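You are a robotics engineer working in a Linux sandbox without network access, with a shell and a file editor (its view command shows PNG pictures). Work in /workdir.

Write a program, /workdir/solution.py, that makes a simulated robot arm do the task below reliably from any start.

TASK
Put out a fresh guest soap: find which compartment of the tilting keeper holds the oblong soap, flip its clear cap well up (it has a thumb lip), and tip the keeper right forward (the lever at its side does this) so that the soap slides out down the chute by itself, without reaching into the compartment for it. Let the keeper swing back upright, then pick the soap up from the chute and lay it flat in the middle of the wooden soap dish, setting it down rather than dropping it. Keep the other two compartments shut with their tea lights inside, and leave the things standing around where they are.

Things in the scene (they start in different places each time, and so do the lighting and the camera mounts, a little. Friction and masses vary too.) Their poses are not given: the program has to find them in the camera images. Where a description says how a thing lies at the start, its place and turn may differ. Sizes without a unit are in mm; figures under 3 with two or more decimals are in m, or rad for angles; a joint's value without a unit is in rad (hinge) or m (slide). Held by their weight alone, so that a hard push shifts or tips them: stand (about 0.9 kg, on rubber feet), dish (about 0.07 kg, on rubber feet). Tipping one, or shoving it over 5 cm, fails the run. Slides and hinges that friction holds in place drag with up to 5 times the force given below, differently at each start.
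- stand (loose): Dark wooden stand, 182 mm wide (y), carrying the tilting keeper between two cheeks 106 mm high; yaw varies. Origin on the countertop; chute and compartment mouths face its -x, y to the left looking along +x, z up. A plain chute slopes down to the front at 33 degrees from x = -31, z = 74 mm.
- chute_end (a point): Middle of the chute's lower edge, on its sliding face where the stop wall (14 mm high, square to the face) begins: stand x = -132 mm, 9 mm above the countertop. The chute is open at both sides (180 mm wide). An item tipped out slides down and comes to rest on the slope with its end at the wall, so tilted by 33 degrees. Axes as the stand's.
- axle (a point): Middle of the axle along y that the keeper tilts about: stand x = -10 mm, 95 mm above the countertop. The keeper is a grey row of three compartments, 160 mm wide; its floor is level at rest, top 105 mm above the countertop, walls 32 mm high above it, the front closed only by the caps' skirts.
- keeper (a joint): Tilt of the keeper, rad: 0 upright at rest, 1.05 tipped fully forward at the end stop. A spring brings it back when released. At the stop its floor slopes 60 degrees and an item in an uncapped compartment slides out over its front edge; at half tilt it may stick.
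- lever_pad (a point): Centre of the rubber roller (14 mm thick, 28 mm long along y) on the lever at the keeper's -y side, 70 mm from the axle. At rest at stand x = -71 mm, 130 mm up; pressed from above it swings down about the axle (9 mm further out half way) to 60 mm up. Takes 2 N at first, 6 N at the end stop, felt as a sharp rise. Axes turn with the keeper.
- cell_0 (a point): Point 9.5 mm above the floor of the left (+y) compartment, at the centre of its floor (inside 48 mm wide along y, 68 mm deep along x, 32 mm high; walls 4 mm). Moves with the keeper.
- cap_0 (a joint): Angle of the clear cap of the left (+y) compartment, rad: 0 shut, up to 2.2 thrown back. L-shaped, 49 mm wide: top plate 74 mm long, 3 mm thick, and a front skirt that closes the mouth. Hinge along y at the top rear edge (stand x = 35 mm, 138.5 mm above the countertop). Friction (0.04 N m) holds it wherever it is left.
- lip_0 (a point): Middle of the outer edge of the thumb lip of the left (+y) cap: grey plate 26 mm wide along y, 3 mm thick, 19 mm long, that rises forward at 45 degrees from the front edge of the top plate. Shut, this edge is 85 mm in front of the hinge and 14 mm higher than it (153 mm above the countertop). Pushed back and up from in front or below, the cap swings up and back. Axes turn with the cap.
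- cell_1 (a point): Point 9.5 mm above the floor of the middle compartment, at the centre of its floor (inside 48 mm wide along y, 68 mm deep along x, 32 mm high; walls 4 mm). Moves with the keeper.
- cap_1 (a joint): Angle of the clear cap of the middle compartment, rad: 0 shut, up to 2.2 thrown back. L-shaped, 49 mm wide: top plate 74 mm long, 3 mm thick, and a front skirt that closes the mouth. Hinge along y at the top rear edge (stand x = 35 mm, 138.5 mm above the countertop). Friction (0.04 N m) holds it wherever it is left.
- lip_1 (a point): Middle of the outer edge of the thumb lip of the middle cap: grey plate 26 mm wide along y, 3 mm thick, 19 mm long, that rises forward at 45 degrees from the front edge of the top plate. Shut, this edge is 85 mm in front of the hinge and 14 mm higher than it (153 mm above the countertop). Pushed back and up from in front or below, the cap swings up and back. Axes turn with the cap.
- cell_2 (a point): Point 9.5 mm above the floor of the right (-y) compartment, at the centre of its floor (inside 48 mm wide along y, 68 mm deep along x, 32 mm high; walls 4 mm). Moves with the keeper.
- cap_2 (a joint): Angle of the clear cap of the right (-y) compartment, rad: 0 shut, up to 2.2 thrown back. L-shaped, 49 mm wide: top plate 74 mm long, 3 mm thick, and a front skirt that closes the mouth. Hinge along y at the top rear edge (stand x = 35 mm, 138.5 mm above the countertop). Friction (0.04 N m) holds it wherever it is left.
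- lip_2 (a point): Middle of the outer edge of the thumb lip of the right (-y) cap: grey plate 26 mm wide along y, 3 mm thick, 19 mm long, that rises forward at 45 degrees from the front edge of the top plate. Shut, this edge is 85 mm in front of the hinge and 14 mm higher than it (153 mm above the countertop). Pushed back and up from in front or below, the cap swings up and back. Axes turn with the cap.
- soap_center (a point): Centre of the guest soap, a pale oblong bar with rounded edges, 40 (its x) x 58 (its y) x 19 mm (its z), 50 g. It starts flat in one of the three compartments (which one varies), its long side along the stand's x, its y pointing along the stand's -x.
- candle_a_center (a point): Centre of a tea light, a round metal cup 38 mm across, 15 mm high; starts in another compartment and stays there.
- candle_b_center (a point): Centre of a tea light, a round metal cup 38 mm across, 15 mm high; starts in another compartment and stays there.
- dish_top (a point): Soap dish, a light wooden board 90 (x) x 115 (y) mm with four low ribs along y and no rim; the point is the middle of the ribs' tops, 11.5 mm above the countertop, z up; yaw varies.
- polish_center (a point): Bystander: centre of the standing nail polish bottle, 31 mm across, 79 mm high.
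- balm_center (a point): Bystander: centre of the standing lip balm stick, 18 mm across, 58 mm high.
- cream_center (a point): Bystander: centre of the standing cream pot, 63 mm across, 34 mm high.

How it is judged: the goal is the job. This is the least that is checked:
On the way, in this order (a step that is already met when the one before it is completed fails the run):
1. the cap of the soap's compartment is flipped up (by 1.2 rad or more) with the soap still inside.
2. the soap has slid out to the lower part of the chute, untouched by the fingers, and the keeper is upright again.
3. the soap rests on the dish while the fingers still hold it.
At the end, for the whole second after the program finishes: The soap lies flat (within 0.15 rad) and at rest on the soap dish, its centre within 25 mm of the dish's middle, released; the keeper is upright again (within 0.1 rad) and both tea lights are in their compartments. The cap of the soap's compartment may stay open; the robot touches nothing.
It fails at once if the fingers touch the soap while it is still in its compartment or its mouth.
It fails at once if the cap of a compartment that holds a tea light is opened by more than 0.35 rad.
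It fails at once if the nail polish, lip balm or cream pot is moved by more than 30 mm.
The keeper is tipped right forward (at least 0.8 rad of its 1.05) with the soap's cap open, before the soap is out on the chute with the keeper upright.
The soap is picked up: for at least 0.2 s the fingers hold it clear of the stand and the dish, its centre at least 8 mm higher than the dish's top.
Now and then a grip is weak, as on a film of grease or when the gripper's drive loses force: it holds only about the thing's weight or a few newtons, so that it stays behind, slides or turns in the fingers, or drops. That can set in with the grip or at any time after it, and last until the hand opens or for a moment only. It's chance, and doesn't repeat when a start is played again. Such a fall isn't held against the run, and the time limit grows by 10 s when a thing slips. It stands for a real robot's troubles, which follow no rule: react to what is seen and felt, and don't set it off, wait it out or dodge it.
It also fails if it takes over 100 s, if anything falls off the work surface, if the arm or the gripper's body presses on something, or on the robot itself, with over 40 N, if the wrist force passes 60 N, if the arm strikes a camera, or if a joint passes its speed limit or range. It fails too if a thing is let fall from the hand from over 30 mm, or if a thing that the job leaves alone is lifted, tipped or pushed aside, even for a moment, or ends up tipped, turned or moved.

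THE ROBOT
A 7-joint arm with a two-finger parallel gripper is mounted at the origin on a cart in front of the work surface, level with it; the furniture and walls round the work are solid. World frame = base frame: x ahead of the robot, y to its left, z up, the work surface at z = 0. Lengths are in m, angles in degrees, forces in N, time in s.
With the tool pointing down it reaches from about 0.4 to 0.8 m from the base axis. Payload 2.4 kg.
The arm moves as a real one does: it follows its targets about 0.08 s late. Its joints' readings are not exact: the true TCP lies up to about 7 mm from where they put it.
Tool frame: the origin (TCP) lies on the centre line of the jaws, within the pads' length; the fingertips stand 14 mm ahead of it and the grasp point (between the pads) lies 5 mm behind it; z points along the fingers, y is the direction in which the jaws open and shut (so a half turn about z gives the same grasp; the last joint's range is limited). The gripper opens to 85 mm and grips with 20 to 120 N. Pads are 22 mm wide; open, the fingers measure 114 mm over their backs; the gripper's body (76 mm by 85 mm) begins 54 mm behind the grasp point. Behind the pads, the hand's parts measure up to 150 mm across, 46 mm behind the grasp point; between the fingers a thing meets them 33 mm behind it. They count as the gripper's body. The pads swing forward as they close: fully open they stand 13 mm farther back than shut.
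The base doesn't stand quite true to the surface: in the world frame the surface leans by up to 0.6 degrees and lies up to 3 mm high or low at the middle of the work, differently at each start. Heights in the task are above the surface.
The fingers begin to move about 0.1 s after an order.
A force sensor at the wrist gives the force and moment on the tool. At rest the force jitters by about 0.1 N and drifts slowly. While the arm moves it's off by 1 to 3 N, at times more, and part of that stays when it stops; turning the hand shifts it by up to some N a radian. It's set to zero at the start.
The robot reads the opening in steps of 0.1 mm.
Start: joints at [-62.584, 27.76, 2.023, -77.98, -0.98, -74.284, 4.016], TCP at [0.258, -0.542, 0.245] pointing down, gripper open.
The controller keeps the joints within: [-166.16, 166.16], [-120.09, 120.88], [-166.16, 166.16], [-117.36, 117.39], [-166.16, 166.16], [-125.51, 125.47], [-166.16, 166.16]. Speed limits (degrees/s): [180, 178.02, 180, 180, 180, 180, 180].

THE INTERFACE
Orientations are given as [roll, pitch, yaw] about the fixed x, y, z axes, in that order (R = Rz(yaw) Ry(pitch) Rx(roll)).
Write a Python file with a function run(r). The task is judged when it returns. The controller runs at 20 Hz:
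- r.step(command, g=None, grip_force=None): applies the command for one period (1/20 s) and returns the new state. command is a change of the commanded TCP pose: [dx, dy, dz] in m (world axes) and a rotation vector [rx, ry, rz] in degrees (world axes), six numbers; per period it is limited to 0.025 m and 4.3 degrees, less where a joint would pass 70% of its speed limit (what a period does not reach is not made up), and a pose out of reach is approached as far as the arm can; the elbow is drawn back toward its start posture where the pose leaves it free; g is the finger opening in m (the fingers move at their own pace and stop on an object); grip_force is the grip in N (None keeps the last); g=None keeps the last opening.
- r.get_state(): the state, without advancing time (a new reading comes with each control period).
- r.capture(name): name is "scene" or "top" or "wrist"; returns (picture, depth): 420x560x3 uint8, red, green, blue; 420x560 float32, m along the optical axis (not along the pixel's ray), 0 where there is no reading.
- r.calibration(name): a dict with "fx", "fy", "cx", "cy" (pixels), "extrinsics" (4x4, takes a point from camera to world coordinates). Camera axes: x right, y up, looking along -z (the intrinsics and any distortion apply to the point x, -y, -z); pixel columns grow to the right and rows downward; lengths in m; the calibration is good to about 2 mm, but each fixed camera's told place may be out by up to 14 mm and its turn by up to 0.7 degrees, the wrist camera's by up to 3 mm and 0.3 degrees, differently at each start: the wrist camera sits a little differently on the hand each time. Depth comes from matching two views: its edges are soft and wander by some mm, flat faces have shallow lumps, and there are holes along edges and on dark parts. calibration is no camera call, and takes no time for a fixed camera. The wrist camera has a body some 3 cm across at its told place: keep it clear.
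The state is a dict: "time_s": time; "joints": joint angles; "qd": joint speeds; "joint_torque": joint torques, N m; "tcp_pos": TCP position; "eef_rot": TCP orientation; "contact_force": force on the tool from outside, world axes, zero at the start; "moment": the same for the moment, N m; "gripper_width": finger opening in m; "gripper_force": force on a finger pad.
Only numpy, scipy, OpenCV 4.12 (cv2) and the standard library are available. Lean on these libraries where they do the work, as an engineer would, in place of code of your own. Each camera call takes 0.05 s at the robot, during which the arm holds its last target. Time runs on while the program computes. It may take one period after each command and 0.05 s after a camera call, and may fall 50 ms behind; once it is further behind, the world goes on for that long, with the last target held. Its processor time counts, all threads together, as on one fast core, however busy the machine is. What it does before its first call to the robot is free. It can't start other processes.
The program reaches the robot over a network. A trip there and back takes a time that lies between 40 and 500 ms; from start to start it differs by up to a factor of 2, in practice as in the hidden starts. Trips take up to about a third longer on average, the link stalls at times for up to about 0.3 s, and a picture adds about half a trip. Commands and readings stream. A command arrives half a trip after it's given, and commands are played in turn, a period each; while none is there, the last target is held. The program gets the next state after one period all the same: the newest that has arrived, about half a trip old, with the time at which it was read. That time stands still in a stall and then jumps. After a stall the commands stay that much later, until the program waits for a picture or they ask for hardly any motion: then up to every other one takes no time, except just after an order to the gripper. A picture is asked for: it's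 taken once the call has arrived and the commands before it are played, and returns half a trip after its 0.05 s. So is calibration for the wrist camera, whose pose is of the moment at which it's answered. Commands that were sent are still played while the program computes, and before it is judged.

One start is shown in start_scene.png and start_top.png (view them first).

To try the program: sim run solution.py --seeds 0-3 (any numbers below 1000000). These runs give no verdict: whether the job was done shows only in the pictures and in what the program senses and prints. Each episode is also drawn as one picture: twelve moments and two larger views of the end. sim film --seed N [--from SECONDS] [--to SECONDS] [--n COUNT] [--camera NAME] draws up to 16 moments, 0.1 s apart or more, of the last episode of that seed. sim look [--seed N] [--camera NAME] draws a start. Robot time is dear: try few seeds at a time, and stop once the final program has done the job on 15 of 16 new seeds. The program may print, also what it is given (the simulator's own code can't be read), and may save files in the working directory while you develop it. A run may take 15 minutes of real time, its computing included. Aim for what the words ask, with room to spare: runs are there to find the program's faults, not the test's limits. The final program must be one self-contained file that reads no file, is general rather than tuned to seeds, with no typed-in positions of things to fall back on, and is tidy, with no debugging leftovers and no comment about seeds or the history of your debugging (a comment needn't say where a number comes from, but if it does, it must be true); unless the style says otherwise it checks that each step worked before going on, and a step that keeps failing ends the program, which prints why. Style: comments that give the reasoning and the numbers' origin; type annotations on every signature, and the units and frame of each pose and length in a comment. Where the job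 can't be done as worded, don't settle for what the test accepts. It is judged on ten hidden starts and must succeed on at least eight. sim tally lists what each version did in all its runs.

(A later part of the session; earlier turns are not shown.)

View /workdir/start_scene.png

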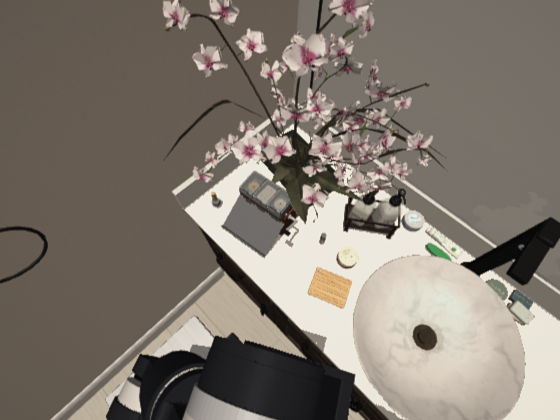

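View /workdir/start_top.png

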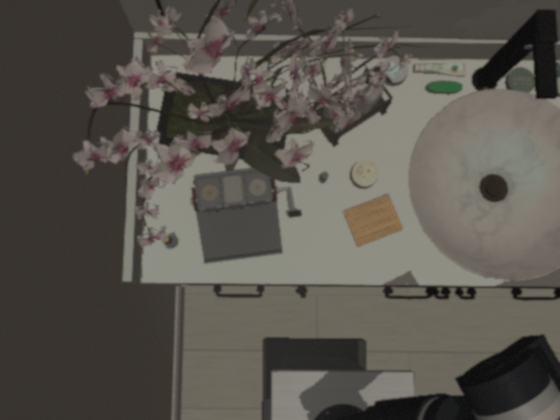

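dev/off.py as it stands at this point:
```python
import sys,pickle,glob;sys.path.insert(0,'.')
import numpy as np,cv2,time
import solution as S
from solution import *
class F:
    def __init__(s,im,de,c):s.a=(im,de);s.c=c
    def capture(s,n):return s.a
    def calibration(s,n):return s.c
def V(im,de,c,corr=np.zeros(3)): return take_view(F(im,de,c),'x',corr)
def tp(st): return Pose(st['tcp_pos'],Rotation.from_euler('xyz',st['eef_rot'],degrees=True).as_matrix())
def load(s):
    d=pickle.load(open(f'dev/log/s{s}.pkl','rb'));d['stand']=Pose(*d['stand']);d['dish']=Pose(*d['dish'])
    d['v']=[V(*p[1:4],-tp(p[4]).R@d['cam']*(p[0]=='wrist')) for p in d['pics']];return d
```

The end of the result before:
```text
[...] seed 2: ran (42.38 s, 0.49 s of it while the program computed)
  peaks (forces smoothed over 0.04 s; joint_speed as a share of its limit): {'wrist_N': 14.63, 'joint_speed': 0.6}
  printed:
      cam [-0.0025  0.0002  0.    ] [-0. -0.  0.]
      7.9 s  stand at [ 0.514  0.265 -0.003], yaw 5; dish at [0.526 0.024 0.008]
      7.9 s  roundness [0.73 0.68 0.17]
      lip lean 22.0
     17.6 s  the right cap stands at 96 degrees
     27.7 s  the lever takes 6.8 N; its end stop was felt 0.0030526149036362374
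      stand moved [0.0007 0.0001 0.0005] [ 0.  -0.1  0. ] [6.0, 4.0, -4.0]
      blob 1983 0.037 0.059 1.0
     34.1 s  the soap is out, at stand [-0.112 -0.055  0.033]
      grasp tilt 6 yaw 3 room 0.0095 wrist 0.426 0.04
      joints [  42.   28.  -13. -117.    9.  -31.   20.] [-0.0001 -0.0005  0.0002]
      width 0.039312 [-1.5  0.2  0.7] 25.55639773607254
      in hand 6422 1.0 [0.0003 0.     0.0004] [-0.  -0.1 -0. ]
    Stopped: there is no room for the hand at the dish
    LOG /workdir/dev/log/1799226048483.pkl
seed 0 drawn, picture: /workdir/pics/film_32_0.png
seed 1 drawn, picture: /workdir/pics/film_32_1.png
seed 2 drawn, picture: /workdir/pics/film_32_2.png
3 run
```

View /workdir/pics/film_32_0.png

```bash
cd /workdir; cat > dev/t4.py <<'E'
from off import *
d=load(2);st=d['stand'];sur=d['sur']
L=np.vstack([sur,st.to_parent(stand_outline(2))])
im=np.zeros((900,1200,3),'u1')
col=cv2.applyColorMap(np.clip(L[:,2]/.4*255,0,255).astype('u1')[:,None],cv2.COLORMAP_TURBO)[:,0]
f=lambda p:(int((.5-p[1])*1400),int((.9-p[0])*1400))
for i in np.argsort(-L[:,2]): cv2.circle(im,f(L[i]),3,col[i].tolist(),-1)
cv2.circle(im,f(d['dish'].p),30,(255,255,255));cv2.imwrite('dev/a.png',im);print(len(sur))
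T=tp(d['log'][-1][0]);held=Pose(np.array([-.003,0,.007]),turn('y',-27)@turn('z',90)@turn('x',180))
for yaw in range(-180,180,12):
    rest=resting_pose(held,.04,d['dish'],yaw)[0]
    print(round(heading(rest.R)),round(tilt_of(rest)),reachable(rest),[round(hand_clearance(rest.shifted(h*UP),.062,o),3) for o in(sur,L[len(sur):]) for h in(0,.05,.1,.16)])
print(hand_clearance(T,.062,sur),hand_clearance(T,.062,L))
E
python3 dev/t4.py
```

View /workdir/dev/a.png

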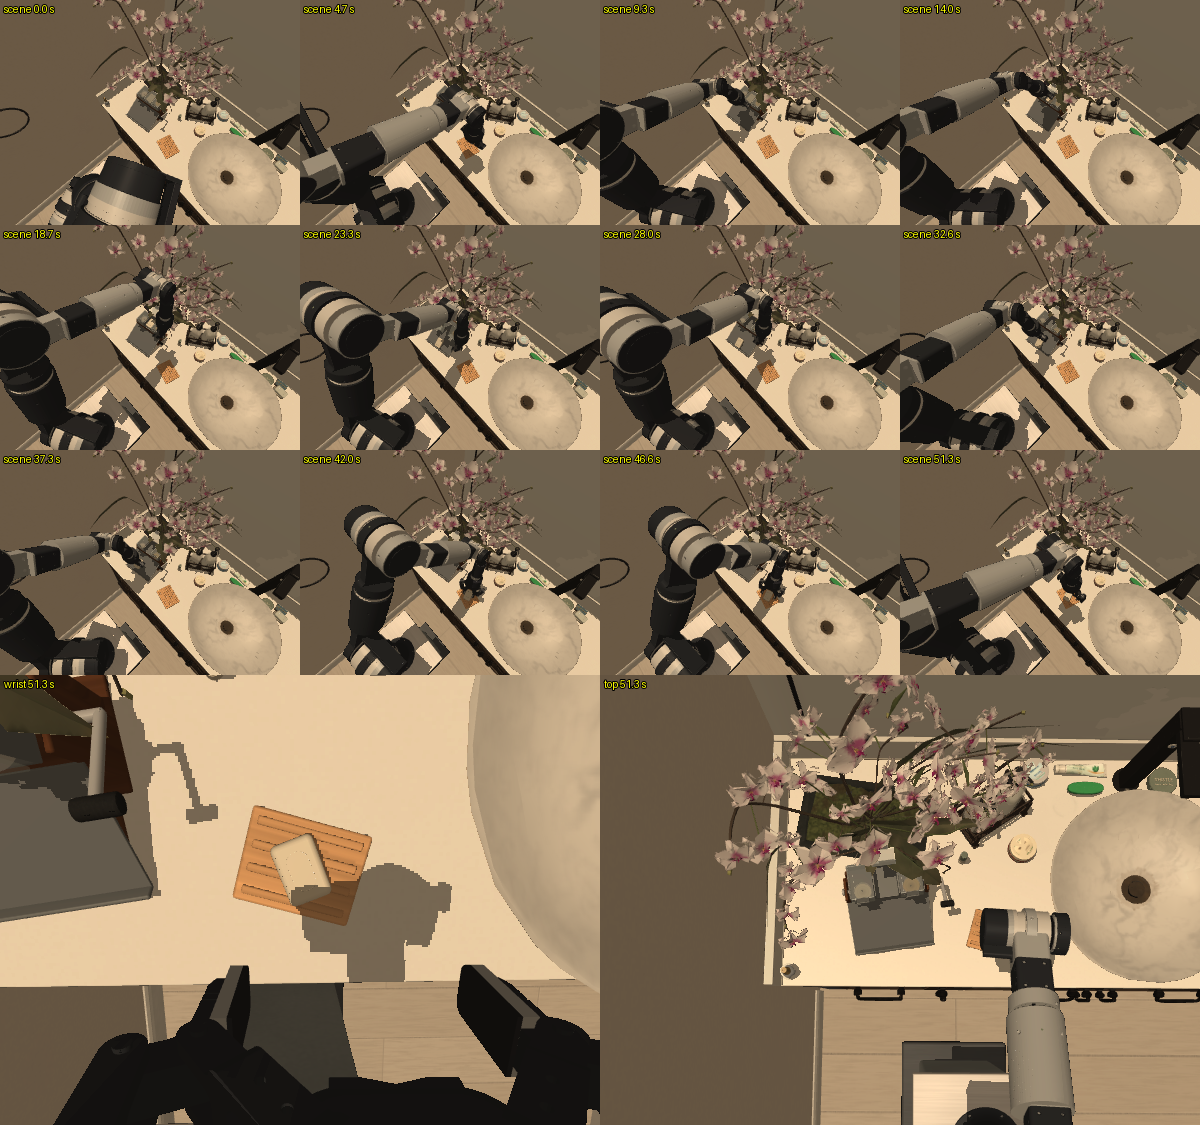

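```text
7345
22 27 False [-0.006, 0.041, 0.06, 0.075, 0.042, 0.042, 0.044, 0.08]
34 27 True [-0.005, 0.041, 0.067, 0.083, 0.052, 0.043, 0.051, 0.08]
46 27 True [-0.004, 0.042, 0.075, 0.087, 0.064, 0.048, 0.056, 0.083]
58 27 True [-0.002, 0.043, 0.072, 0.075, 0.076, 0.059, 0.065, 0.084]
70 27 True [-0.001, 0.043, 0.066, 0.061, 0.081, 0.072, 0.075, 0.087]
82 27 True [-0.0, 0.044, 0.057, 0.05, 0.088, 0.087, 0.081, 0.093]
95 28 True [0.0, 0.045, 0.049, 0.043, 0.151, 0.1, 0.09, 0.101]
107 28 True [0.0, 0.041, 0.042, 0.036, 1.0, 0.104, 0.099, 0.108]
119 28 True [-0.001, 0.022, 0.032, 0.029, 0.103, 0.097, 0.098, 0.112]
131 28 False [-0.003, 0.005, 0.012, 0.014, 0.095, 0.088, 0.09, 0.111]
143 28 False [-0.02, -0.017, -0.018, -0.006, 0.084, 0.081, 0.082, 0.106]
155 27 False [-0.043, -0.043, -0.04, -0.013, 0.071, 0.068, 0.078, 0.098]
167 27 False [-0.053, -0.04, -0.035, -0.011, 0.059, 0.056, 0.075, 0.091]
179 27 False [-0.052, -0.05, -0.044, -0.026, 0.049, 0.05, 0.073, 0.086]
-169 27 False [-0.052, -0.051, -0.052, -0.032, 0.044, 0.045, 0.061, 0.083]
-157 27 False [-0.047, -0.05, -0.053, -0.033, 0.039, 0.039, 0.053, 0.082]
-145 27 False [-0.047, -0.047, -0.051, -0.033, 0.029, 0.037, 0.048, 0.08]
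-133 27 False [-0.042, -0.048, -0.047, -0.029, 0.003, 0.037, 0.041, 0.08]
-121 27 True [-0.029, -0.048, -0.035, -0.031, 0.008, 0.031, 0.038, 0.08]
-109 27 True [-0.029, -0.05, -0.037, -0.025, 0.008, 0.026, 0.045, 0.083]
-97 27 True [-0.025, -0.027, -0.025, -0.017, 0.008, 0.034, 0.051, 0.091]
-85 26 True [-0.002, 0.002, 0.002, 0.014, 0.008, 0.031, 0.052, 0.098]
-73 26 True [0.003, 0.003, 0.016, 0.03, 0.003, 0.035, 0.058, 0.091]
-61 26 True [0.001, 0.009, 0.014, 0.035, 0.009, 0.039, 0.057, 0.087]
-49 26 True [-0.002, 0.014, 0.021, 0.04, 0.01, 0.039, 0.062, 0.086]
-37 26 True [-0.005, 0.014, 0.027, 0.047, 0.006, 0.034, 0.056, 0.08]
-26 27 True [-0.006, 0.023, 0.032, 0.055, 0.013, 0.032, 0.051, 0.097]
-14 27 False [-0.004, 0.026, 0.037, 0.059, 0.028, 0.03, 0.051, 0.088]
-2 27 False [-0.003, 0.035, 0.047, 0.065, 0.028, 0.026, 0.041, 0.081]
10 27 False [-0.006, 0.04, 0.055, 0.069, 0.036, 0.035, 0.038, 0.08]
1.0 0.021896863481550673
```

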